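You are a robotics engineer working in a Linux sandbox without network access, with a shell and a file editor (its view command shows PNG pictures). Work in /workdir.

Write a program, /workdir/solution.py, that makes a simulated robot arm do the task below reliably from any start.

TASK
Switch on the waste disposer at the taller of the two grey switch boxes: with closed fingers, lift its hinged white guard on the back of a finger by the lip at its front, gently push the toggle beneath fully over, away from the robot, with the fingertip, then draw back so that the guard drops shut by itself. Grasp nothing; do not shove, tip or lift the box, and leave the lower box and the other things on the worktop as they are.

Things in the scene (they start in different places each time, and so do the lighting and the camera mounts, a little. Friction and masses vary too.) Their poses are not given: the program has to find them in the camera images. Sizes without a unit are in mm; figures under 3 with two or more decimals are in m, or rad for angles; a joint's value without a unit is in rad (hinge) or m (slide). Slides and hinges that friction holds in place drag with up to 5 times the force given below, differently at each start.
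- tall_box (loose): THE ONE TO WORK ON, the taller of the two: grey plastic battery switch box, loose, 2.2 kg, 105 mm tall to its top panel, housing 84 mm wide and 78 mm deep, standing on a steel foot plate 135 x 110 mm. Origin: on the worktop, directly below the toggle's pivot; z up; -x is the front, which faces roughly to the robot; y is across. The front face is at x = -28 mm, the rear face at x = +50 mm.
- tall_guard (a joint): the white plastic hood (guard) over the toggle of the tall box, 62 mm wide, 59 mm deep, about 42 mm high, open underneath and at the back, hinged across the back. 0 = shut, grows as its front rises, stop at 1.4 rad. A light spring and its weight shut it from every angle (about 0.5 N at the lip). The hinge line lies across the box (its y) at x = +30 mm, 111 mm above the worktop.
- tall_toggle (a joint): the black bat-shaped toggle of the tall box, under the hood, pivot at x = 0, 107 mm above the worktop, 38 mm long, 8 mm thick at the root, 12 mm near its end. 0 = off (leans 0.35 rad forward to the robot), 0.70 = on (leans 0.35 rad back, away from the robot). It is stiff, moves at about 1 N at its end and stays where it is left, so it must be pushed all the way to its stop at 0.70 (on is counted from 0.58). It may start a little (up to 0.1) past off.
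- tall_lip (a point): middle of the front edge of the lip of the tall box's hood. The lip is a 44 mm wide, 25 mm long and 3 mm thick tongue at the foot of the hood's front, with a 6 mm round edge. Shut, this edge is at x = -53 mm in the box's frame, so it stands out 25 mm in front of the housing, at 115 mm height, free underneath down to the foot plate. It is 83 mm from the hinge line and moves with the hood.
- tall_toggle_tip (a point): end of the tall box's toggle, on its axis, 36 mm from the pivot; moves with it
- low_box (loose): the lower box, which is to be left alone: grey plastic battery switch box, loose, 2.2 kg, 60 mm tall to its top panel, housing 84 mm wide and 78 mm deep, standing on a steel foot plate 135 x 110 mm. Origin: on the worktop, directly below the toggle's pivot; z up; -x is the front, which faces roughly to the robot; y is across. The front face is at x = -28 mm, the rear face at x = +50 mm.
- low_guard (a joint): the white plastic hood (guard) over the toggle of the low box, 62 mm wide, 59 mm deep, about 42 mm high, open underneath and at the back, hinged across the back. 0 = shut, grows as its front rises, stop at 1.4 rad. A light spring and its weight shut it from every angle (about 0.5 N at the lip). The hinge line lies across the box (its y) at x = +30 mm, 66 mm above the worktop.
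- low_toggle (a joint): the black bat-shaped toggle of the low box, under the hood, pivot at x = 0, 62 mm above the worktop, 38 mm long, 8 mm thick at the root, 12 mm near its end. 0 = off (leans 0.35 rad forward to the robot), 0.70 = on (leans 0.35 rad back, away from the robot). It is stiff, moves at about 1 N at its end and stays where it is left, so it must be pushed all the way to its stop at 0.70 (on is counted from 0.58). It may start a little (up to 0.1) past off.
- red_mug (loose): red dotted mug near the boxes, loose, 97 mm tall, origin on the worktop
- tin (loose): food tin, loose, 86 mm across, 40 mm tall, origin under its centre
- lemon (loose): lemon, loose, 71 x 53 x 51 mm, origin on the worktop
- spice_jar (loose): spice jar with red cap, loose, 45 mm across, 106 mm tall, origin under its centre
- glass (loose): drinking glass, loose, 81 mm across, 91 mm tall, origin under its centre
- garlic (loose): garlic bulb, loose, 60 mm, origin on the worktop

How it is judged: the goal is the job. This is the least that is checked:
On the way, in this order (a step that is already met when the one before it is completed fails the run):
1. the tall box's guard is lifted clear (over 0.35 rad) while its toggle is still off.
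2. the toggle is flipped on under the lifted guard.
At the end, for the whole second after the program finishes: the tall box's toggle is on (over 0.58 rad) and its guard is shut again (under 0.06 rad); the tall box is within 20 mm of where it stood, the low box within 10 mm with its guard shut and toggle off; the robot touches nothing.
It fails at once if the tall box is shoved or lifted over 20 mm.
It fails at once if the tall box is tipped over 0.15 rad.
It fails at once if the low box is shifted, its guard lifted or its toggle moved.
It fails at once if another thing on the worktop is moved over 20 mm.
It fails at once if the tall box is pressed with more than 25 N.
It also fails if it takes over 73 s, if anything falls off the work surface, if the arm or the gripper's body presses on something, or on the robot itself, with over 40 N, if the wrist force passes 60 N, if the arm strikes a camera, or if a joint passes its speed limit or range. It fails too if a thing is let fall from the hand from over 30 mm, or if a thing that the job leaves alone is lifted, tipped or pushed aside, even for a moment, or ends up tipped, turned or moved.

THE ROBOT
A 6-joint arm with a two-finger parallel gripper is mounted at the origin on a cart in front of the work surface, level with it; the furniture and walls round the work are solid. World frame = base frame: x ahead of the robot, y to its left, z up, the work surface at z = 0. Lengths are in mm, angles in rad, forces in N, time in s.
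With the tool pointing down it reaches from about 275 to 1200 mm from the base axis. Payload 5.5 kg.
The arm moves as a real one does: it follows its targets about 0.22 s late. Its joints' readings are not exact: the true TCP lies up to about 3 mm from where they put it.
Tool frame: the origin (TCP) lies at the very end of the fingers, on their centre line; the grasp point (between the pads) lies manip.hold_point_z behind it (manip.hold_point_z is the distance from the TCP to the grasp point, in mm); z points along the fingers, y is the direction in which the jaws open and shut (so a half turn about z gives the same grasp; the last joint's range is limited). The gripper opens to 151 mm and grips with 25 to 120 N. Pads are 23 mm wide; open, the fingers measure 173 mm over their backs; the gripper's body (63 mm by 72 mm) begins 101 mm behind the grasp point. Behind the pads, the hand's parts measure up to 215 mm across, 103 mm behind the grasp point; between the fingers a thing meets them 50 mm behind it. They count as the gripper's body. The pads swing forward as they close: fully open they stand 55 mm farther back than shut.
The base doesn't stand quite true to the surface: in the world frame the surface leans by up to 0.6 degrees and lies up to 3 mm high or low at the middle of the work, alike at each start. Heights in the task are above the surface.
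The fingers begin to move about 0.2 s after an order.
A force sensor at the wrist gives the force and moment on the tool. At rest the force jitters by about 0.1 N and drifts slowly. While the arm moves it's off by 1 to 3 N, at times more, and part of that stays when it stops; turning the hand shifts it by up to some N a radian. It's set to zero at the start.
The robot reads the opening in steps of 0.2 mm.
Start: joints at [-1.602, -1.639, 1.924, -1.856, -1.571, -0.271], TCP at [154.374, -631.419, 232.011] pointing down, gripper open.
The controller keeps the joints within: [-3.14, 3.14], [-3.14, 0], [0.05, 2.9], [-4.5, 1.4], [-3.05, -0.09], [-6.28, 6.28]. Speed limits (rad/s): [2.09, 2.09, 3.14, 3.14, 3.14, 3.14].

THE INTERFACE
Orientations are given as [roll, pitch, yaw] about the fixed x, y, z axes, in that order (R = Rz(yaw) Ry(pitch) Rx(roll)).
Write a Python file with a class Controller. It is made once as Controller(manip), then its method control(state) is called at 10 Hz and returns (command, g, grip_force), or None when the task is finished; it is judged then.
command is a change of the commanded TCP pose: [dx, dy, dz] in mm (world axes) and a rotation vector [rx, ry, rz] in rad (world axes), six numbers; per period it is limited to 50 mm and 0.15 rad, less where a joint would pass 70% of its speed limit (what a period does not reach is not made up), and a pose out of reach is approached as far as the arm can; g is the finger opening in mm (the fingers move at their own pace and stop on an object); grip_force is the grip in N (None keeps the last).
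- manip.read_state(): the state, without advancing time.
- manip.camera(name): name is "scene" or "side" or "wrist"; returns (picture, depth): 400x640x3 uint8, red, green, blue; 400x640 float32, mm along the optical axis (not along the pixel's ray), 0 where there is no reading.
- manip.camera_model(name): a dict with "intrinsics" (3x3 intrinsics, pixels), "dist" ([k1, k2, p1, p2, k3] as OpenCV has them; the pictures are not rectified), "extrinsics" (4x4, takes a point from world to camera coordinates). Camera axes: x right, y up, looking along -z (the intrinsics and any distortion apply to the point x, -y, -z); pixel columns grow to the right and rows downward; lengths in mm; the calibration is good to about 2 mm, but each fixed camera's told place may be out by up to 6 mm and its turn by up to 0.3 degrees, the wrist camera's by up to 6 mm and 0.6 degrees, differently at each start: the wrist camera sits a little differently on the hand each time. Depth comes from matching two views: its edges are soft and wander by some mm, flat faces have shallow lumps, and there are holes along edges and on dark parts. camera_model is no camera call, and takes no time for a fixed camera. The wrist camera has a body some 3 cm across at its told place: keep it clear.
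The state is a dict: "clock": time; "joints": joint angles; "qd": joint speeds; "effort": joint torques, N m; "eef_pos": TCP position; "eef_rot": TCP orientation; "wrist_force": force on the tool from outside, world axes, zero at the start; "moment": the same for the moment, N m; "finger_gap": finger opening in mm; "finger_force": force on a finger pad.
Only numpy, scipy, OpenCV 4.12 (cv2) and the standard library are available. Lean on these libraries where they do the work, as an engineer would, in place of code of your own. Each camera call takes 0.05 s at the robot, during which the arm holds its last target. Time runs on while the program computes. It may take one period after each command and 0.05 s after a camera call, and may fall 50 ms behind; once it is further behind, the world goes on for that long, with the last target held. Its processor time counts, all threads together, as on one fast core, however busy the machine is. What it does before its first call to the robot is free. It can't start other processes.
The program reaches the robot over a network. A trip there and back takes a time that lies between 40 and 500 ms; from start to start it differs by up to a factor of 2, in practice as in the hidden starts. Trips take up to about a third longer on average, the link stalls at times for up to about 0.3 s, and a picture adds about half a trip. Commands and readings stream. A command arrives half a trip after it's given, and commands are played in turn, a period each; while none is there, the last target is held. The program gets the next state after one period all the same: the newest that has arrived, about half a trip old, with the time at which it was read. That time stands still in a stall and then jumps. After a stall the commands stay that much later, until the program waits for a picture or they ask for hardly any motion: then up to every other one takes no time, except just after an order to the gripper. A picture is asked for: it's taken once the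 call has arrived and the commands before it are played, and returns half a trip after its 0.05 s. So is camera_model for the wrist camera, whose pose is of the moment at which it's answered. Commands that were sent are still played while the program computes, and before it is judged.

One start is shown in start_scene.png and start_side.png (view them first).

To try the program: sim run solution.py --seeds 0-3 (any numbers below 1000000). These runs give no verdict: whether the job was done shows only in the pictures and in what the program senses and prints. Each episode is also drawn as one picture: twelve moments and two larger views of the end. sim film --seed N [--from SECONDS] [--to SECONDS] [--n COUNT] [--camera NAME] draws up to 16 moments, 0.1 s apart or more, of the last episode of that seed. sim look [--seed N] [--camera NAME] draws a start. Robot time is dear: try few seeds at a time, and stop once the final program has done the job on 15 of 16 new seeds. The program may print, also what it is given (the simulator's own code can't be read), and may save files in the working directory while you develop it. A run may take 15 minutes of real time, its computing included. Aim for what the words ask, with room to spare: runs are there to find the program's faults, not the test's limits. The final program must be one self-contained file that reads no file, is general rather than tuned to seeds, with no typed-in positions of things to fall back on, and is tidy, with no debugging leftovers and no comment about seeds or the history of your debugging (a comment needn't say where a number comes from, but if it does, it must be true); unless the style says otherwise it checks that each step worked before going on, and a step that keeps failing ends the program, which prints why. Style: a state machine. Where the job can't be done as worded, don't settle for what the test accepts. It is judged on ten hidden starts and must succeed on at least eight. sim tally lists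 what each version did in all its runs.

View /workdir/start_scene.png

View /workdir/start_side.png

```bash
cd /workdir; ls -la; sim --help; sim run --help; sim look --help; sim film --help; nproc; python3 -V
```

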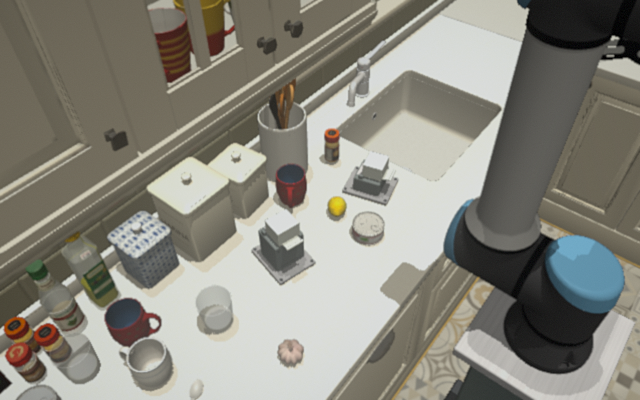

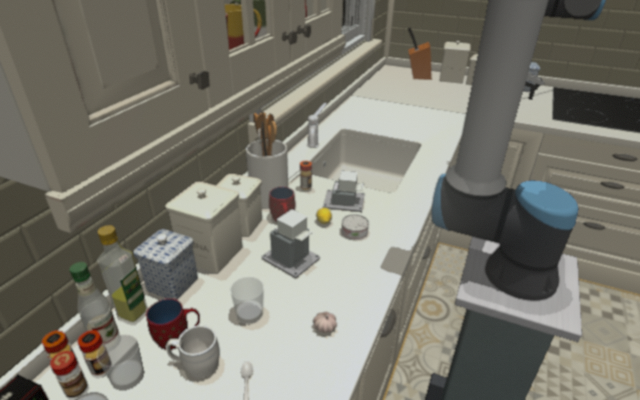

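```text
total 720
drwxr-xr-x  3 agent agent   4096 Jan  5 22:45 .
drwxr-xr-x 23 root  root    4096 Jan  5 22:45 ..
drwxr-xr-x  2 agent agent   4096 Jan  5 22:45 pics
-rw-r--r--  1 agent agent 376862 Jan  1  1970 start_scene.png
-rw-r--r--  1 agent agent 342557 Jan  1  1970 start_side.png
usage: sim [-h] {run,look,film,tally} ...

positional arguments:
  {run,look,film,tally}

options:
  -h, --help            show this help message and exit
usage: sim run [-h] [--seeds SEEDS] [--film] program

positional arguments:
  program

options:
  -h, --help     show this help message and exit
  --seeds SEEDS
  --film
usage: sim look [-h] [--seed SEED] [--camera CAMERA]

options:
  -h, --help       show this help message and exit
  --seed SEED
  --camera CAMERA
usage: sim film [-h] [--seed SEED] [--from START] [--to STOP] [--n N]
                [--camera CAMERA]

options:
  -h, --help       show this help message and exit
  --seed SEED
  --from START
  --to STOP
  --n N
  --camera CAMERA
4
Python 3.13.15
```

```bash
cd /workdir; ls -la . pics; sim tally; sim look --seed 1; sim look --seed 2 --camera wrist;  sim look --seed 3 --camera scene; python3 -c "import cv2,scipy,numpy;print(cv2.__version__,scipy.__version__,numpy.__version__)"; python3 -c "import matplotlib"; pip list 2>/dev/null
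```

```text
.:
total 720
drwxr-xr-x  3 agent agent   4096 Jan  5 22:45 .
drwxr-xr-x 23 root  root    4096 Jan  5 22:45 ..
drwxr-xr-x  2 agent agent   4096 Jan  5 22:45 pics
-rw-r--r--  1 agent agent 376862 Jan  1  1970 start_scene.png
-rw-r--r--  1 agent agent 342557 Jan  1  1970 start_side.png

pics:
total 8
drwxr-xr-x 2 agent agent 4096 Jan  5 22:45 .
drwxr-xr-x 3 agent agent 4096 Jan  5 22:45 ..
no runs yet
picture: /workdir/pics/look_1.png
picture: /workdir/pics/look_2.png
picture: /workdir/pics/look_3.png
4.12.0 1.16.1 2.3.5
Traceback (most recent call last):
  File "<string>", line 1, in <module>
    import matplotlib
ModuleNotFoundError: No module named 'matplotlib'
```

View /workdir/pics/look_1.png

View /workdir/pics/look_2.png

View /workdir/pics/look_3.png

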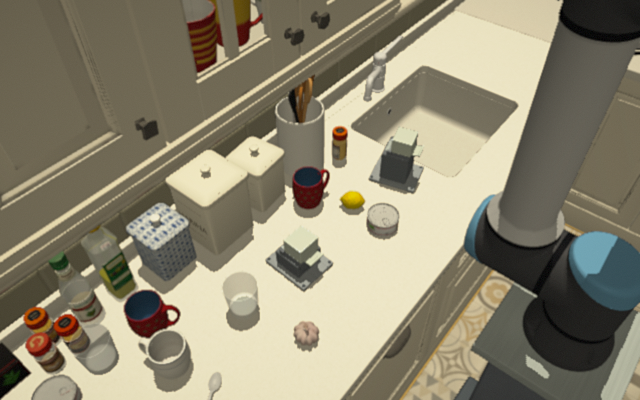

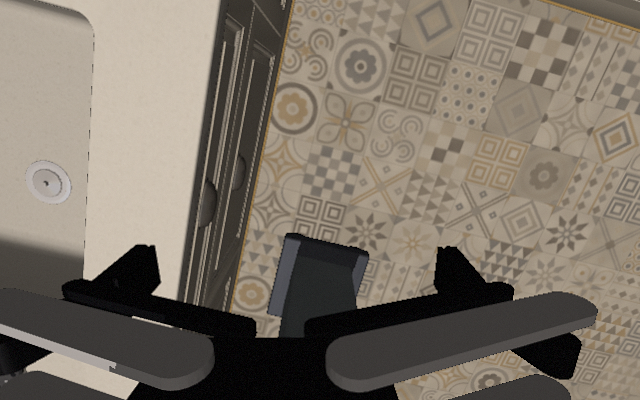

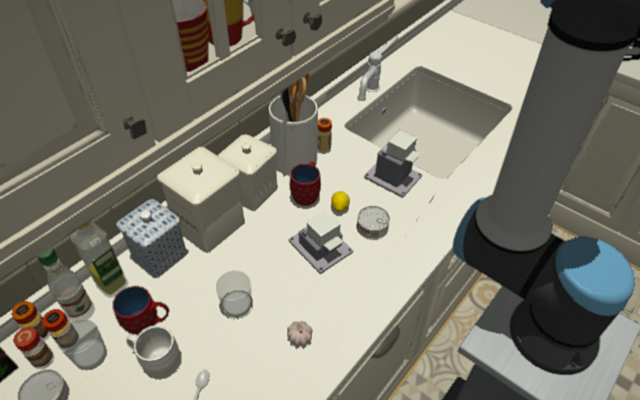

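```bash
cd /workdir; mkdir -p data; cat > probe0.py <<'E'
import numpy as np, pickle, time
class Controller:
    def __init__(s, m):
        s.m=m; s.n=0; s.d={}
    def control(s, st):
        s.n+=1
        if s.n==1:
            print(st, s.m.hold_point_z, [a for a in dir(s.m) if not a.startswith('_')])
            for c in ('scene','side','wrist'):
                s.d[c]=(s.m.camera(c), s.m.camera_model(c), s.m.read_state())
                print(c, s.d[c][1], s.d[c][2]['clock'])
        if s.n%3==0: print(st['clock'], st['finger_gap'], st['eef_pos'])
        if s.n==30:
            s.d['wrist_closed']=(s.m.camera('wrist'), s.m.camera_model('wrist'), s.m.read_state())
            key=int(s.d['scene'][0][0].sum())%100000
            print('key',key)
            pickle.dump(s.d,open('data/p0_%d.pkl'%key,'wb'))
            return None
        return [0]*6,0,25
E
sim run probe0.py --seeds 0-1; ls data
```

```text
seed 0: ran (6.38 s)
  peaks (forces smoothed over 0.04 s; joint_speed as a share of its limit): {'wrist_N': 0.22, 'joint_speed': 0.0}
  printed:
    {'clock': 0.0, 'joints': array([-1.60200724, -1.6387038 ,  1.92421365, -1.85629731, -1.570801  ,
           -0.27101865]), 'qd': array([ 3.18543793e-04, -3.24371968e-04, -4.84487555e-04, -7.03674978e-04,
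           -3.98683364e-04, -9.63826745e-06]), 'effort': array([-2.28968250e-01, -3.98163748e+01, -4.72566336e+01, -4.55047656e+00,
           -2.58905219e-02,  2.83873505e-03]), 'eef_pos': array([ 154.36960502, -631.41078598,  232.00381579]), 'eef_rot': array([ 3.14159053e+00,  9.78803658e-06, -1.33098859e+00]), 'wrist_force': array([0., 0., 0.]), 'moment': array([-6.73817462e-05, -9.48082696e-04,  5.73505083e-04]), 'finger_force': 0.0, 'finger_gap': 150.72} 18.0 ['Unreachable', 'camera', 'camera_model', 'hold_point_z', 'read_state']
    scene {'intrinsics': array([[531.45607262,   0.        , 321.57451127],
           [  0.        , 531.45607262, 201.80039786],
           [  0.        ,   0.        ,   1.        ]]), 'dist': array([0.01719823, 0.        , 0.        , 0.        , 0.        ]), 'extrinsics': array([[-8.08422842e-01, -5.88171082e-01, -2.25230455e-02,
             5.17484890e+02],
           [ 4.21238145e-01, -6.04857378e-01,  6.75800250e-01,
            -2.67491537e+02],
           [-4.11109394e-01,  5.36844793e-01,  7.36740615e-01,
            -1.21296648e+03],
           [ 0.00000000e+00,  0.00000000e+00,  0.00000000e+00,
             1.00000000e+00]])} 0.3083
    side {'intrinsics': array([[441.72085285,   0.        , 317.87572558],
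           [  0.        , 441.72085285, 208.75459933],
           [  0.        ,   0.        ,   1.        ]]), 'dist': array([0.00742374, 0.        , 0.        , 0.        , 0.        ]), 'extrinsics': array([[-9.10867842e-01, -4.12341609e-01, -1.71514500e-02,
             5.76369970e+02],
           [ 2.13385221e-01, -5.06129445e-01,  8.35643304e-01,
            -1.76307838e+02],
           [-3.53251358e-01,  7.57500747e-01,  5.49004641e-01,
            -1.24081284e+03],
           [ 0.00000000e+00,  0.00000000e+00,  0.00000000e+00,
             1.00000000e+00]])} 0.7083
    wrist {'intrinsics': array([[346.97162348,   0.        , 322.94999794],
           [  0.        , 346.97162348, 206.07501467],
           [  0.        ,   0.        ,   1.        ]]), 'dist': array([-0.00614568,  0.        ,  0.        ,  0.        ,  0.        ]), 'extrinsics': array([[-9.71420886e-01, -2.37363423e-01,  2.60594006e-04,
            -1.53036997e+01],
           [ 2.24983786e-01, -9.21105462e-01, -3.17721614e-01,
            -5.52487973e+02],
           [ 7.56555246e-02, -3.08582783e-01,  9.48184005e-01,
            -6.64655978e+02],
           [ 0.00000000e+00,  0.00000000e+00,  0.00000000e+00,
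             1.00000000e+00]])} 1.3917
    1.5833 150.72 [ 154.36757515 -631.42864361  232.02675475]
    1.8833 146.30400000000003 [ 154.37055035 -631.44162735  232.03276423]
    2.1917 98.304 [ 154.36729905 -631.41152067  231.99567826]
    2.4833 48.576 [ 154.36120219 -631.41855186  232.00073951]
    2.7833 0.9600000000000001 [ 154.37801019 -631.41068133  232.00186215]
    3.0833 -0.0 [ 154.37315676 -631.42449137  232.01662717]
    3.3833 -0.0 [ 154.37453586 -631.40610583  231.99496113]
    3.6917 -0.0 [ 154.37410601 -631.41927431  232.01585471]
    3.9917 0.0 [ 154.37374033 -631.41588553  232.005526  ]
    4.2917 0.0 [ 154.37636192 -631.41672746  232.01347887]
    key 66762
seed 1: ran (6.91 s)
  peaks (forces smoothed over 0.04 s; joint_speed as a share of its limit): {'wrist_N': 0.22, 'joint_speed': 0.0}
  printed:
    {'clock': 0.0, 'joints': array([-1.60199852, -1.63869581,  1.92420148, -1.856306  , -1.57079853,
           -0.27099557]), 'qd': array([-0.00033929,  0.00013936, -0.00034418, -0.00034735,  0.00143188,
            0.0008204 ]), 'effort': array([-2.27420098e-01, -3.98257365e+01, -4.72531002e+01, -4.54941634e+00,
           -1.80014843e-02,  6.63128386e-03]), 'eef_pos': array([ 154.37576558, -631.42016615,  232.00797713]), 'eef_rot': array([ 3.14158946e+00, -3.26025024e-06, -1.33100295e+00]), 'wrist_force': array([0., 0., 0.]), 'moment': array([0.01098882, 0.00732546, 0.00414071]), 'finger_force': 0.0, 'finger_gap': 150.72} 18.0 ['Unreachable', 'camera', 'camera_model', 'hold_point_z', 'read_state']
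    scene {'intrinsics': array([[531.45607262,   0.        , 321.57451127],
           [  0.        , 531.45607262, 201.80039786],
           [  0.        ,   0.        ,   1.        ]]), 'dist': array([0.01719823, 0.        , 0.        , 0.        , 0.        ]), 'extrinsics': array([[-7.78403830e-01, -6.27699515e-01, -8.98868572e-03,
             5.57330252e+02],
           [ 4.57106598e-01, -5.76551259e-01,  6.77231278e-01,
            -2.91342514e+02],
           [-4.30280183e-01,  5.23050633e-01,  7.35715298e-01,
            -1.20498435e+03],
           [ 0.00000000e+00,  0.00000000e+00,  0.00000000e+00,
             1.00000000e+00]])} 0.375
    side {'intrinsics': array([[441.72085285,   0.        , 317.87572558],
           [  0.        , 441.72085285, 208.75459933],
           [  0.        ,   0.        ,   1.        ]]), 'dist': array([0.00742374, 0.        , 0.        , 0.        , 0.        ]), 'extrinsics': array([[-9.18154545e-01, -3.96068171e-01, -1.10560198e-02,
             5.72722435e+02],
           [ 2.15205794e-01, -5.21924771e-01,  8.25397480e-01,
            -1.71154353e+02],
           [-3.32684081e-01,  7.55463128e-01,  5.64443766e-01,
            -1.26516263e+03],
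           [ 0.00000000e+00,  0.00000000e+00,  0.00000000e+00,
             1.00000000e+00]])} 0.8917
    wrist {'intrinsics': array([[346.97162348,   0.        , 322.94999794],
           [  0.        , 346.97162348, 206.07501467],
           [  0.        ,   0.        ,   1.        ]]), 'dist': array([-0.00614568,  0.        ,  0.        ,  0.        ,  0.        ]), 'extrinsics': array([[-9.71420885e-01, -2.37363425e-01,  2.60607933e-04,
            -1.53002627e+01],
           [ 2.24983785e-01, -9.21105468e-01, -3.17721598e-01,
            -5.52487509e+02],
           [ 7.56555341e-02, -3.08582763e-01,  9.48184011e-01,
            -6.64659102e+02],
           [ 0.00000000e+00,  0.00000000e+00,  0.00000000e+00,
             1.00000000e+00]])} 1.7083
    1.9083 150.72 [ 154.37602067 -631.42146538  232.01416307]
    2.2083 150.72 [ 154.38423107 -631.41710149  232.01297036]
    2.5 115.77600000000001 [ 154.39045767 -631.41432953  232.00459176]
    2.8083 60.48 [ 154.37337364 -631.41796544  232.00060859]
    3.1083 12.48 [ 154.37215114 -631.43204363  232.02292854]
    3.4083 0.0 [ 154.37267302 -631.42015383  232.01211461]
    3.7 0.0 [ 154.37880272 -631.42333958  232.01158964]
    3.9917 0.0 [ 154.37337102 -631.42995809  232.01946116]
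    4.2917 0.0 [ 154.37130834 -631.42513285  232.02471996]
    4.6 -0.0 [ 154.36458176 -631.42476831  232.018463  ]
    key 11154
seed 0 drawn, picture: /workdir/pics/film_2_0.png
seed 1 drawn, picture: /workdir/pics/film_2_1.png
2 run
p0_11154.pkl
p0_66762.pkl
```

```bash
cd /workdir; cat > util.py <<'E'
import numpy as np, cv2, pickle
from scipy.spatial.transform import Rotation as Rot
np.set_printoptions(precision=3,suppress=True,linewidth=160)
def cloud(depth,m):
    v,u=np.mgrid[:400,:640]
    xy=cv2.undistortPoints(np.stack([u,v],-1).reshape(-1,1,2).astype(np.float64),m['intrinsics'],m['dist']).reshape(400,640,2)
    pc=np.stack([xy[...,0]*depth,-xy[...,1]*depth,-depth],-1)
    T=np.linalg.inv(m['extrinsics'])
    return pc@T[:3,:3].T+T[:3,3]
def pose(st):
    T=np.eye(4);T[:3,:3]=Rot.from_euler('xyz',st['eef_rot']).as_matrix();T[:3,3]=st['eef_pos'];return T
def ortho(P,C,ax,lo,hi,sc,sort,r=1):
    W=int((hi[0]-lo[0])*sc);H=int((hi[1]-lo[1])*sc)
    im=np.full((H,W,3),40,np.uint8)
    o=np.argsort(sort);P=P[o];C=C[o]
    u=((P[:,ax[0]]-lo[0])*sc).astype(int);v=H-1-((P[:,ax[1]]-lo[1])*sc).astype(int)
    k=(u>=0)&(u<W-r)&(v>=0)&(v<H-r)
    for a in range(r):
        for b in range(r): im[v[k]+a,u[k]+b]=C[k]
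    return im
def jet(x,a,b):
    return cv2.applyColorMap(np.clip((x-a)/(b-a)*255,0,255).astype(np.uint8).reshape(-1,1),cv2.COLORMAP_TURBO).reshape(x.shape+(3,))
E
cat > a0.py <<'E'
from util import *
d=pickle.load(open('data/p0_66762.pkl','rb'))
(_,_),m,st=d['wrist']
print(np.linalg.inv(pose(st))@np.linalg.inv(m['extrinsics']))
ims=[]
for c in('scene','side'):
    (rgb,dep),m,st=d[c];print(np.linalg.inv(m['extrinsics'])[:3,3])
    P=cloud(dep,m)[dep>0];C=rgb[dep>0][:,::-1]
    k=P[:,2]<300
    ims.append(np.hstack([ortho(P[k],C[k],(0,1),(200,-600),(1200,500),.6,P[k,2],2),ortho(P[k],jet(P[k,2],-10,200),(0,1),(200,-600),(1200,500),.6,P[k,2],2),ortho(P,C,(0,2),(200,-100),(1200,1000),.6,P[:,1],1)]))
cv2.imwrite('pics/a.png',np.vstack(ims))
(rgb,dep),m,st=d['wrist_closed']
P=cloud(dep,m)[dep>0];T=np.linalg.inv(pose(st));P=P@T[:3,:3].T+T[:3,3];C=jet(P[:,0],-40,40)
cv2.imwrite('pics/b.png',np.vstack([np.hstack([rgb[...,::-1],jet(dep,0,400)]),np.hstack([ortho(P,C,(2,1),(-280,-100),(40,100),2,P[:,0]),ortho(P,C,(2,0),(-280,-100),(40,100),2,P[:,0])])]))
E
python3 a0.py
```

View /workdir/pics/a.png

View /workdir/pics/b.png

View /workdir/pics/film_2_0.png

```text
[[  -0.       0.948    0.318   85.017]
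 [   1.       0.      -0.      15.277]
 [  -0.       0.318   -0.948 -222.668]
 [   0.       0.       0.       1.   ]]
[  32.362  793.75  1086.068]
[ 124.3   1088.343  838.428]
```

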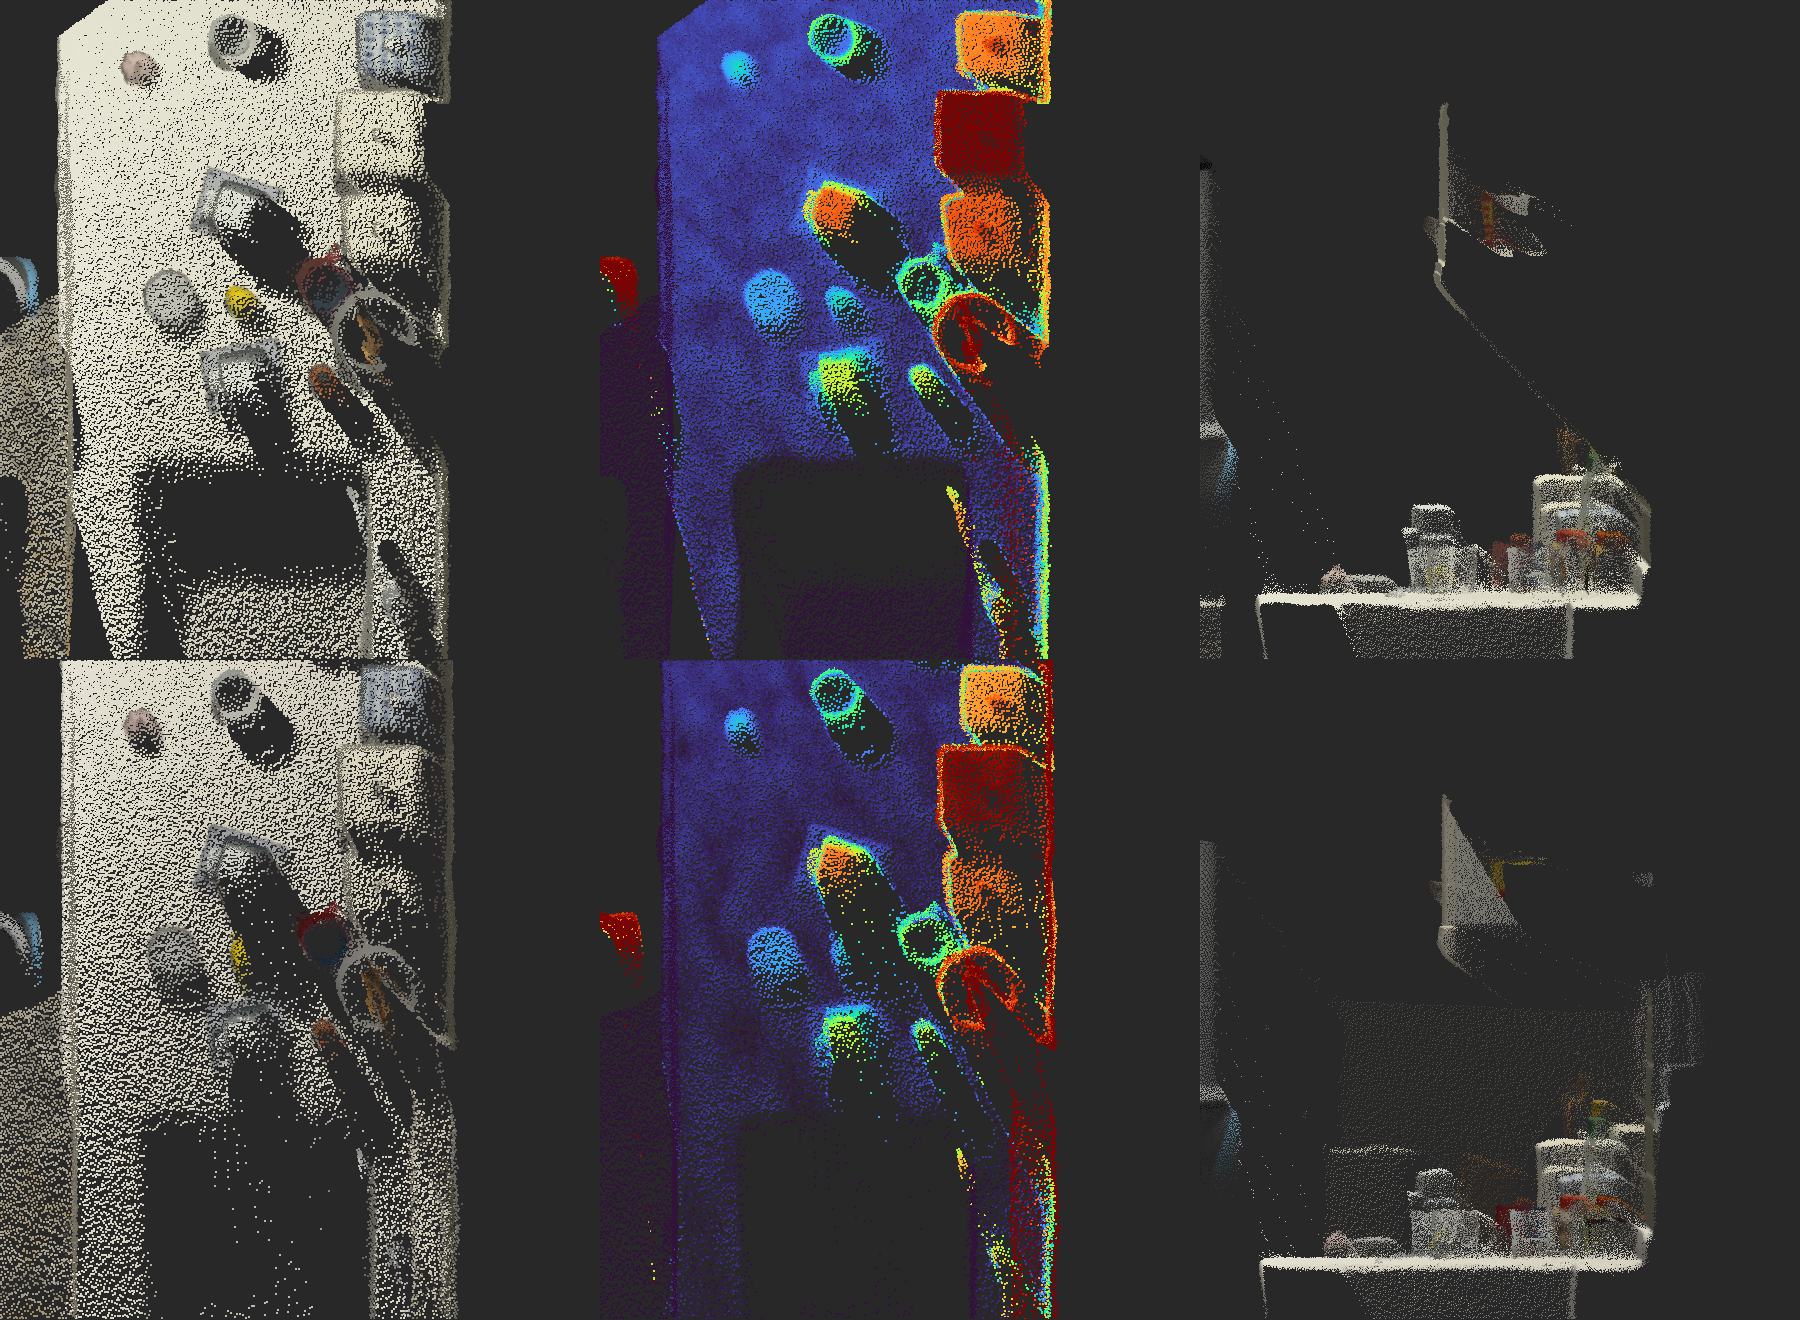

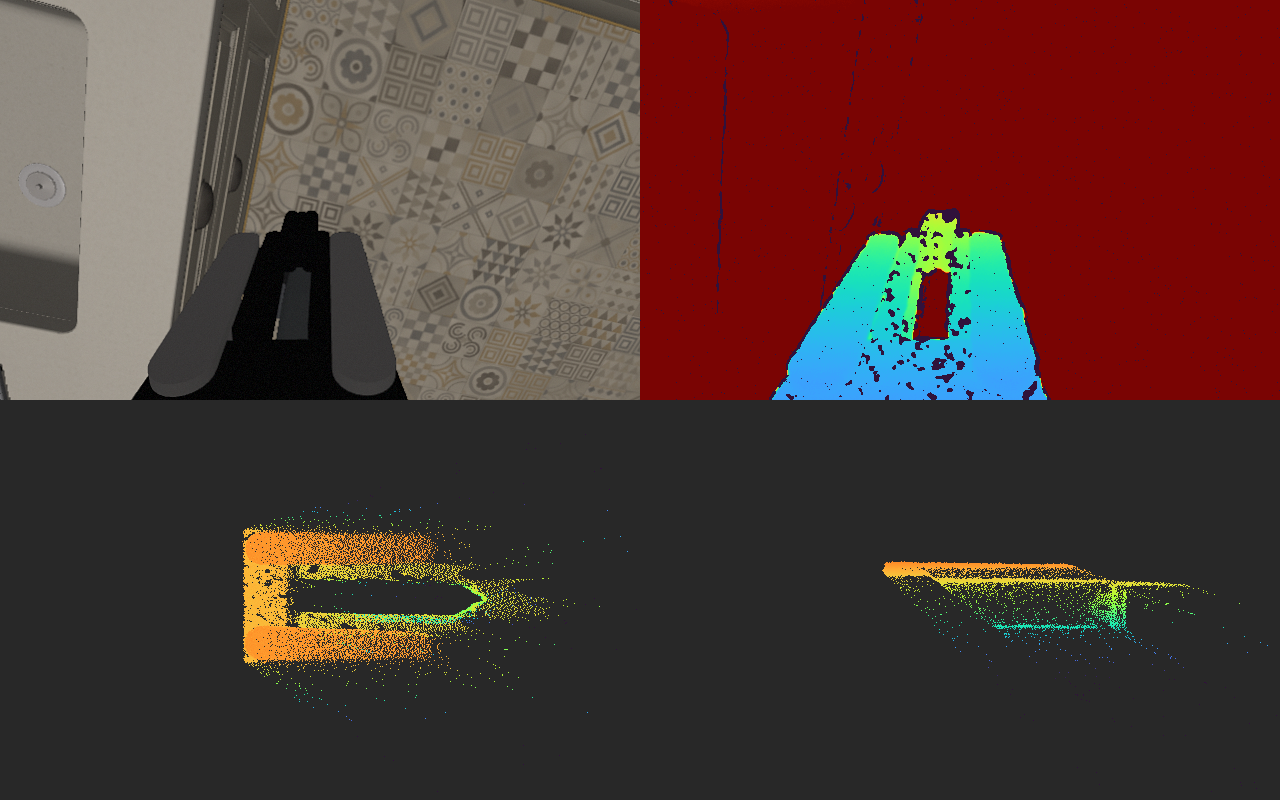

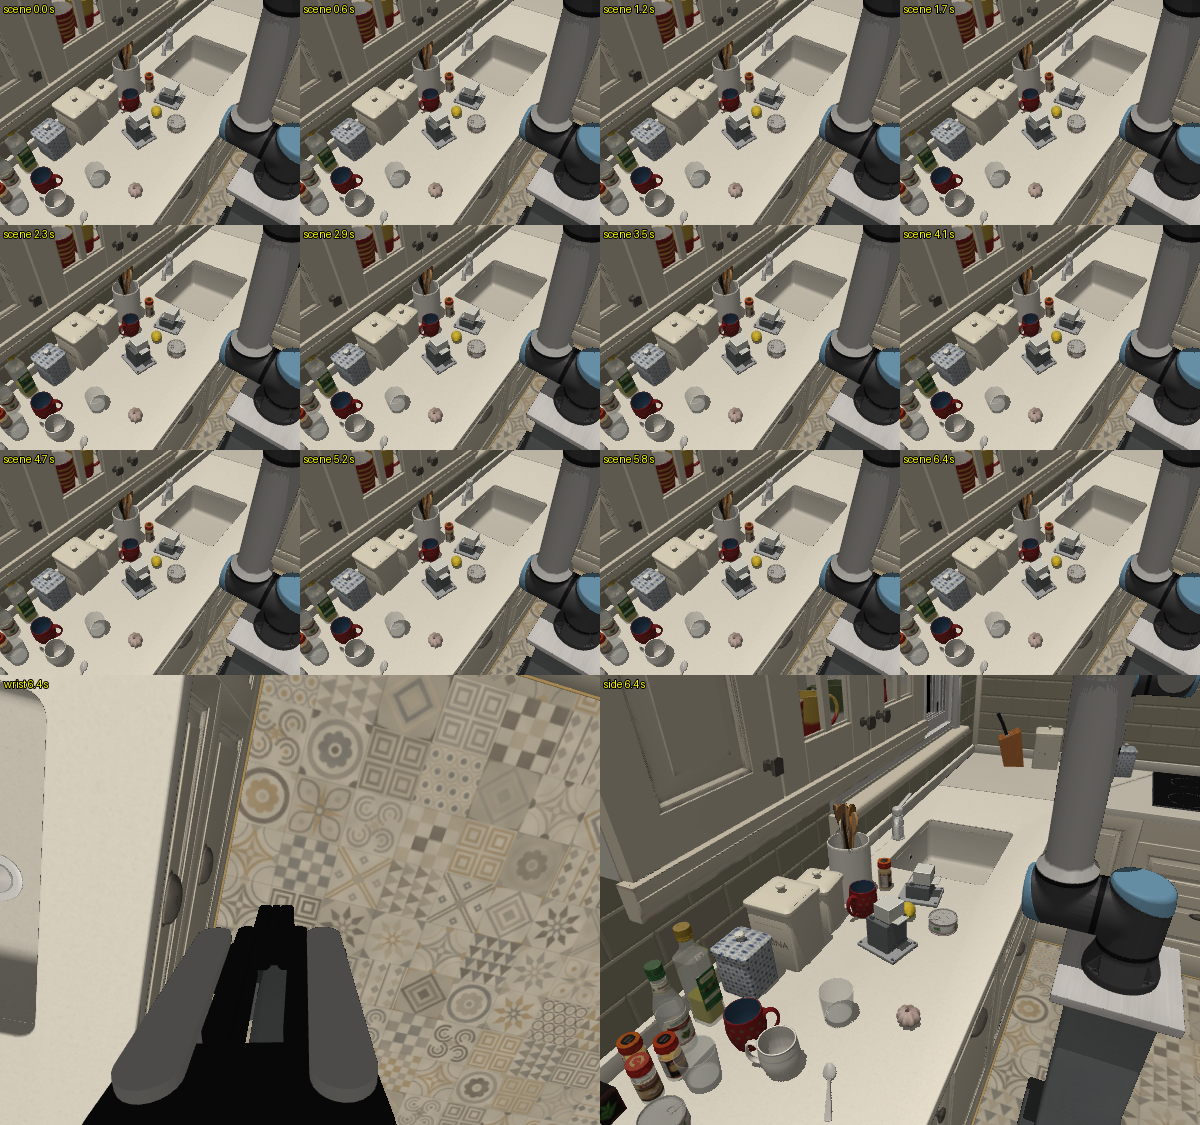

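```bash
cd /workdir; cat > kin.py <<'E'
import numpy as np
from scipy.spatial.transform import Rotation as Rot
from scipy.optimize import least_squares
D=[180.7,0,0,174.15,119.85,116.55];A=[0,-612.7,-571.55,0,0,0];AL=[np.pi/2,0,0,np.pi/2,-np.pi/2,0]
def frames(q):
    T=np.diag([-1.,-1,1,1]);o=[T]
    for t,d,a,al in zip(q,D,A,AL):
        c,s,ca,sa=np.cos(t),np.sin(t),np.cos(al),np.sin(al)
        T=T@np.array([[c,-s*ca,s*sa,a*c],[s,c*ca,-c*sa,a*s],[0,sa,ca,d],[0,0,0,1]]);o.append(T)
    return o
Q0=np.array([-1.60200724,-1.6387038,1.92421365,-1.85629731,-1.570801,-0.27101865])
T0=np.eye(4);T0[:3,:3]=Rot.from_euler('xyz',[np.pi,0,-1.33098859]).as_matrix();T0[:3,3]=[154.37,-631.41,232.0]
TOOL=np.linalg.inv(frames(Q0)[-1])@T0
def fk(q): return frames(q)[-1]@TOOL
def ik(p,R,q0):
    f=lambda q:(lambda T:np.r_[T[:3,3]-p,300*Rot.from_matrix(T[:3,:3]@R.T).as_rotvec()])(fk(q))
    r=least_squares(f,q0);return r.x,r.cost
def toolR(yaw,pitch,side):
    z=np.array([np.cos(yaw)*np.cos(pitch),np.sin(yaw)*np.cos(pitch),-np.sin(pitch)])
    x=side*np.array([-np.sin(yaw),np.cos(yaw),0]);return np.c_[x,np.cross(z,x),z]
if __name__=='__main__':
    np.set_printoptions(precision=2,suppress=True,linewidth=160);print(TOOL)
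    for r in(570,610):
      for dy in(-.6,-.3,0,.3,.6):
        for ph in(30,35,40,45,50,55,60):
            p=np.array([r-65*np.cos(dy),-65*np.sin(dy),85])
            q,c=ik(p,toolR(dy,np.radians(ph),1),[-.5,-1.9,2.6,-2.7,-1.3,0]);F=frames(q)
            print(r,dy,ph,q,round(c,1),'w1',F[3][:3,3],'w2',F[4][:3,3],'w3',F[5][:3,3])
E
python3 kin.py
cat > a1.py <<'E'
from util import *
o=[]
for f in('66762','11154'):
    d=pickle.load(open('data/p0_%s.pkl'%f,'rb'))
    g=lambda im:cv2.resize((255*(im[...,::-1]/255.)**.4).astype(np.uint8),None,fx=5,fy=5,interpolation=cv2.INTER_CUBIC)
    o.append(np.hstack([g(d['wrist_closed'][0][0][190:290,230:370]),g(d['wrist'][0][0][230:330,410:550])]))
cv2.imwrite('pics/a.png',np.vstack(o))
E
python3 a1.py
```

View /workdir/pics/a.png

```text
[[  0.     1.    -0.     0.04]
 [ -1.     0.    -0.     0.42]
 [ -0.     0.     1.   282.46]
 [  0.     0.     0.     1.  ]]
570 -0.6 30 [ 0.23 -1.26  2.81 -3.98 -2.26 -1.07] 0.0 w1 [194.81  45.   193.28] w2 [155.61 214.68 193.28] w3 [231.38 232.18 284.47]
570 -0.6 35 [ 0.18 -1.44  2.8  -3.73 -2.18 -1.06] 0.0 w1 [195.1   35.29 228.4 ] w2 [164.1  206.66 228.4 ] w3 [246.82 221.62 313.83]
570 -0.6 40 [ 0.13 -1.59  2.78 -3.49 -2.11 -1.05] 0.0 w1 [197.75  25.49 261.8 ] w2 [175.49 198.21 261.8 ] w3 [264.3  209.66 341.45]
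570 -0.6 45 [ 0.08 -1.71  2.75 -3.28 -2.03 -1.05] 0.0 w1 [202.77  15.52 293.42] w2 [189.47 189.17 293.42] w3 [283.71 196.38 367.12]
570 -0.6 50 [ 0.03 -1.79  2.71 -3.09 -1.96 -1.07] 0.0 w1 [210.22   5.3  323.22] w2 [205.83 179.39 323.22] w3 [304.89 181.89 390.64]
570 -0.6 55 [-0.02 -1.85  2.67 -2.92 -1.89 -1.08] 0.0 w1 [220.17  -5.31 351.14] w2 [224.36 168.79 351.14] w3 [327.68 166.3  411.83]
570 -0.6 60 [-0.07 -1.88  2.63 -2.78 -1.83 -1.1 ] 0.0 w1 [232.63 -16.43 377.08] w2 [244.9  157.28 377.08] w3 [351.91 149.72 430.54]
570 -0.3 30 [-0.34  0.87  3.23 -6.72 -1.54 -1.59] 0.0 w1 [ 63.23 -22.39 180.7 ] w2 [121.37 141.76 180.7 ] w3 [177.89 121.74 284.47]
570 -0.3 35 [-0.34 -1.43  3.02 -4.12 -1.54 -1.59] 0.0 w1 [ 73.52 -25.61 215.68] w2 [130.81 138.84 215.68] w3 [195.76 116.22 313.83]
570 -0.3 40 [-0.33 -1.76  2.96 -3.64 -1.55 -1.59] 0.0 w1 [ 86.55 -29.72 249.66] w2 [143.12 134.98 249.66] w3 [216.   109.95 341.45]
570 -0.3 45 [-0.33 -1.93  2.9  -3.33 -1.55 -1.59] 0.0 w1 [102.25 -34.68 282.39] w2 [158.19 130.23 282.39] w3 [238.46 103.01 367.12]
570 -0.3 50 [-0.32 -2.    2.84 -3.1  -1.56 -1.59] 0.0 w1 [120.51 -40.45 313.61] w2 [175.93 124.64 313.61] w3 [262.98  95.42 390.64]
570 -0.3 55 [-0.32 -2.03  2.77 -2.92 -1.56 -1.59] 0.0 w1 [141.22 -46.99 343.1 ] w2 [196.2  118.26 343.1 ] w3 [289.36  87.26 411.83]
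570 -0.3 60 [-0.32 -2.03  2.71 -2.77 -1.56 -1.59] 0.0 w1 [164.23 -54.23 370.62] w2 [218.84 111.13 370.62] w3 [317.4   78.59 430.54]
570 0 30 [-1.57 -1.21  3.41 -3.78 -0.55 -3.14] 74.2 w1 [ -0.37 119.85 291.75] w2 [173.78 120.38 291.75] w3 [174.15   0.53 292.4 ]
570 0 35 [-1.36 -3.37  2.94 -1.43 -0.64 -2.78] 0.0 w1 [-16.42  75.49 279.03] w2 [153.76 112.49 279.03] w3 [178.13   0.43 313.83]
570 0 40 [-1.06 -2.71  2.99 -2.37 -0.84 -2.43] 0.0 w1 [ -3.24   5.8  281.17] w2 [148.74  90.83 281.17] w3 [199.31   0.43 341.45]
570 0 45 [-0.9  -2.42  2.94 -2.65 -0.99 -2.29] 0.0 w1 [ 23.39 -29.18 303.57] w2 [159.28  79.72 303.57] w3 [222.83   0.43 367.12]
570 0 50 [-0.77 -2.29  2.87 -2.69 -1.1  -2.21] 0.0 w1 [ 53.21 -52.1  329.01] w2 [175.04  72.34 329.01] w3 [248.49   0.43 390.64]
570 0 55 [-0.68 -2.21  2.8  -2.66 -1.2  -2.16] 0.0 w1 [ 84.67 -68.61 354.55] w2 [194.31  66.7  354.55] w3 [276.11   0.43 411.83]
570 0 60 [-0.61 -2.15  2.73 -2.6  -1.28 -2.11] 0.0 w1 [117.34 -81.19 379.13] w2 [216.43  62.03 379.13] w3 [305.46   0.43 430.54]
570 0.3 30 [-1.54 -2.64  2.89 -1.39 -0.58 -3.65] 0.0 w1 [  0.49 -17.21 335.  ] w2 [174.57 -12.29 335.  ] w3 [ 177.64 -120.92  284.47]
570 0.3 35 [-1.41 -2.57  2.88 -1.69 -0.62 -3.38] 0.0 w1 [  4.55 -27.62 336.74] w2 [176.38   0.68 336.74] w3 [ 195.5  -115.4   313.83]
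570 0.3 40 [-1.27 -2.47  2.87 -1.96 -0.7  -3.14] 0.0 w1 [ 14.06 -45.75 341.7 ] w2 [180.53   5.42 341.7 ] w3 [ 215.74 -109.14  341.45]
570 0.3 45 [-1.14 -2.36  2.83 -2.17 -0.79 -2.96] 0.0 w1 [ 30.4  -66.49 351.84] w2 [188.78   5.92 351.84] w3 [ 238.21 -102.19  367.12]
570 0.3 50 [-1.02 -2.27  2.79 -2.29 -0.9  -2.82] 0.0 w1 [ 52.92 -85.98 366.11] w2 [201.23   5.3  366.11] w3 [262.72 -94.6  390.64]
570 0.3 55 [-0.91 -2.2   2.74 -2.36 -1.01 -2.71] 0.0 w1 [  80.32 -102.42  382.76] w2 [217.35   5.05 382.76] w3 [289.1  -86.44 411.83]
570 0.3 60 [-0.8  -2.13  2.68 -2.37 -1.11 -2.61] 0.0 w1 [ 111.3  -115.29  400.34] w2 [236.59   5.67 400.34] w3 [317.15 -77.77 430.54]
570 0.6 30 [-1.35 -1.96  2.73 -1.77 -0.64 -3.81] 0.0 w1 [  38.76 -171.36  348.97] w2 [ 208.62 -132.95  348.97] w3 [ 230.9  -231.47  284.47]
570 0.6 35 [-1.29 -2.01  2.72 -1.86 -0.68 -3.66] 0.0 w1 [  48.36 -164.77  362.27] w2 [ 215.46 -115.72  362.27] w3 [ 246.33 -220.91  313.83]
570 0.6 40 [-1.21  0.35  3.58 -5.22 -0.73 -3.51] 0.0 w1 [  60.39 -161.87  374.48] w2 [ 223.55 -101.01  374.48] w3 [ 263.82 -208.95  341.45]
570 0.6 45 [-1.13 -2.05  2.68 -2.04 -0.8  -3.37] 0.0 w1 [  75.42 -161.97  386.45] w2 [233.29 -88.45 386.45] w3 [ 283.23 -195.67  367.12]
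570 0.6 50 [-1.05 -2.04  2.65 -2.11 -0.88 -3.25] 0.0 w1 [  93.86 -163.94  398.66] w2 [244.99 -77.41 398.66] w3 [ 304.41 -181.18  390.64]
570 0.6 55 [-0.96 -2.03  2.62 -2.17 -0.96 -3.13] 0.0 w1 [ 115.79 -166.58  411.2 ] w2 [258.79 -67.18 411.2 ] w3 [ 327.2  -165.59  411.83]
570 0.6 60 [-0.87 -2.01  2.58 -2.2  -1.05 -3.03] 0.0 w1 [ 141.05 -168.84  423.91] w2 [274.7  -57.18 423.91] w3 [ 351.42 -149.02  430.54]
610 -0.6 30 [ 0.2  -1.25  2.75 -3.95 -2.24 -1.1 ] 0.0 w1 [230.8   46.39 192.13] w2 [196.48 217.13 192.13] w3 [271.38 232.18 284.47]
610 -0.6 35 [ 0.16 -1.4   2.74 -3.72 -2.17 -1.07] 0.0 w1 [231.87  36.63 227.5 ] w2 [204.7  208.65 227.5 ] w3 [286.82 221.62 313.83]
610 -0.6 40 [ 0.11 -1.53  2.72 -3.5  -2.1  -1.06] 0.0 w1 [235.42  26.61 261.19] w2 [215.86 199.66 261.19] w3 [304.3  209.66 341.45]
610 -0.6 45 [ 0.07 -1.63  2.69 -3.3  -2.02 -1.06] 0.0 w1 [241.39  16.28 293.09] w2 [229.67 190.04 293.09] w3 [323.71 196.38 367.12]
610 -0.6 50 [ 0.02 -1.71  2.66 -3.12 -1.95 -1.07] 0.0 w1 [249.77   5.57 323.12] w2 [245.89 179.68 323.12] w3 [344.89 181.89 390.64]
610 -0.6 55 [-0.02 -1.76  2.61 -2.96 -1.89 -1.08] 0.0 w1 [260.57  -5.59 351.22] w2 [264.31 168.52 351.22] w3 [367.68 166.3  411.83]
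610 -0.6 60 [-0.06 -1.79  2.57 -2.81 -1.83 -1.09] 0.0 w1 [273.77 -17.31 377.27] w2 [284.76 156.5  377.27] w3 [391.91 149.72 430.54]
610 -0.3 30 [-0.26 -1.12  2.95 -4.45 -1.6  -1.55] 0.0 w1 [114.77 -30.86 180.7 ] w2 [159.99 137.31 180.7 ] w3 [217.89 121.74 284.47]
610 -0.3 35 [-0.27 -1.42  2.93 -4.04 -1.6  -1.55] 0.0 w1 [123.59 -33.7  215.68] w2 [169.41 134.31 215.68] w3 [235.76 116.22 313.83]
610 -0.3 40 [-0.27 -1.64  2.89 -3.69 -1.59 -1.55] 0.0 w1 [135.35 -37.39 249.66] w2 [181.72 130.47 249.66] w3 [256.   109.95 341.45]
610 -0.3 45 [-0.27 -1.78  2.83 -3.41 -1.59 -1.55] 0.0 w1 [149.96 -41.91 282.39] w2 [196.83 125.82 282.39] w3 [278.46 103.01 367.12]
610 -0.3 50 [-0.28 -1.85  2.78 -3.19 -1.59 -1.55] 0.0 w1 [167.29 -47.23 313.61] w2 [214.61 120.37 313.61] w3 [302.98  95.42 390.64]
610 -0.3 55 [-0.28 -1.89  2.72 -3.   -1.58 -1.55] 0.0 w1 [187.22 -53.33 343.1 ] w2 [234.93 114.16 343.1 ] w3 [329.36  87.26 411.83]
610 -0.3 60 [-0.28 -1.9   2.65 -2.84 -1.58 -1.55] 0.0 w1 [209.58 -60.16 370.62] w2 [257.63 107.23 370.62] w3 [357.4   78.59 430.54]
610 0 30 [-1.15 -1.91  3.14 -3.4  -0.65 -2.42] 28.9 w1 [ -5.65  12.53 219.49] w2 [153.1   84.12 219.49] w3 [193.67  -5.83 287.51]
610 0 35 [-0.92 -1.81  3.05 -3.52 -0.86 -2.22] 0.0 w1 [ 24.5  -32.35 235.57] w2 [163.33  72.79 235.57] w3 [218.13   0.43 313.83]
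610 0 40 [-0.81 -1.98  2.97 -3.25 -0.98 -2.17] 0.0 w1 [ 49.08 -51.89 265.51] w2 [175.6   67.79 265.51] w3 [239.31   0.43 341.45]
610 0 45 [-0.72 -2.02  2.89 -3.08 -1.08 -2.13] 0.0 w1 [ 75.74 -66.78 295.2 ] w2 [190.92  63.84 295.2 ] w3 [262.83   0.43 367.12]
610 0 50 [-0.65 -2.03  2.82 -2.95 -1.17 -2.1 ] 0.0 w1 [104.09 -78.57 323.94] w2 [209.01  60.42 323.94] w3 [288.49   0.43 390.64]
610 0 55 [-0.58 -2.02  2.75 -2.83 -1.25 -2.07] 0.0 w1 [133.94 -88.16 351.32] w2 [229.69  57.31 351.32] w3 [316.11   0.43 411.83]
610 0 60 [-0.53 -1.99  2.68 -2.72 -1.32 -2.04] 0.0 w1 [165.17 -96.14 377.02] w2 [252.78  54.37 377.02] w3 [345.46   0.43 430.54]
610 0.3 30 [-1.28 -2.2   2.95 -2.3  -0.52 -3.16] 0.0 w1 [ 16.56 -55.7  286.75] w2 [183.49  -6.06 286.75] w3 [ 217.64 -120.92  284.47]
610 0.3 35 [-1.18 -2.15  2.91 -2.46 -0.62 -2.99] 0.0 w1 [ 29.27 -71.42 298.74] w2 [190.41  -5.38 298.74] w3 [ 235.5  -115.4   313.83]
610 0.3 40 [-1.08 -2.12  2.87 -2.54 -0.72 -2.85] 0.0 w1 [ 47.05 -88.08 315.05] w2 [200.66  -6.02 315.05] w3 [ 255.74 -109.14  341.45]
610 0.3 45 [-0.98 -2.09  2.81 -2.58 -0.83 -2.74] 0.0 w1 [  69.4  -103.49  334.09] w2 [214.04  -6.5  334.09] w3 [ 278.21 -102.19  367.12]
610 0.3 50 [-0.88 -2.06  2.76 -2.58 -0.93 -2.65] 0.0 w1 [  95.6  -116.63  354.48] w2 [230.29  -6.23 354.48] w3 [302.72 -94.6  390.64]
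610 0.3 55 [-0.79 -2.03  2.7  -2.55 -1.04 -2.58] 0.0 w1 [ 124.91 -127.12  375.17] w2 [249.13  -5.06 375.17] w3 [329.1  -86.44 411.83]
610 0.3 60 [-0.71 -1.99  2.64 -2.52 -1.13 -2.52] 0.0 w1 [ 156.68 -134.94  395.4 ] w2 [270.33  -2.99 395.4 ] w3 [357.15 -77.77 430.54]
610 0.6 30 [-1.22 -1.84  2.72 -2.05 -0.57 -3.61] 0.0 w1 [  69.33 -188.13  331.2 ] w2 [ 232.74 -127.91  331.2 ] w3 [ 270.9  -231.47  284.47]
610 0.6 35 [-1.16 -1.88  2.7  -2.13 -0.64 -3.46] 0.0 w1 [  80.42 -184.42  344.85] w2 [ 240.05 -114.8   344.85] w3 [ 286.33 -220.91  313.83]
610 0.6 40 [-1.09 -1.91  2.68 -2.2  -0.71 -3.33] 0.0 w1 [  94.68 -183.45  358.86] w2 [ 249.43 -103.58  358.86] w3 [ 303.82 -208.95  341.45]
610 0.6 45 [-1.02 -1.92  2.65 -2.25 -0.79 -3.22] 0.0 w1 [ 112.23 -184.12  373.41] w2 [260.93 -93.48 373.41] w3 [ 323.23 -195.67  367.12]
610 0.6 50 [-0.95 -1.92  2.62 -2.29 -0.87 -3.11] 0.0 w1 [ 133.05 -185.38  388.37] w2 [274.53 -83.83 388.37] w3 [ 344.41 -181.18  390.64]
610 0.6 55 [-0.87 -1.91  2.58 -2.31 -0.96 -3.02] 0.0 w1 [ 156.98 -186.35  403.47] w2 [290.17 -74.15 403.47] w3 [ 367.2  -165.59  411.83]
610 0.6 60 [-0.79 -1.9   2.54 -2.32 -1.06 -2.94] 0.0 w1 [ 183.7  -186.36  418.33] w2 [307.73 -64.11 418.33] w3 [ 391.42 -149.02  430.54]
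```

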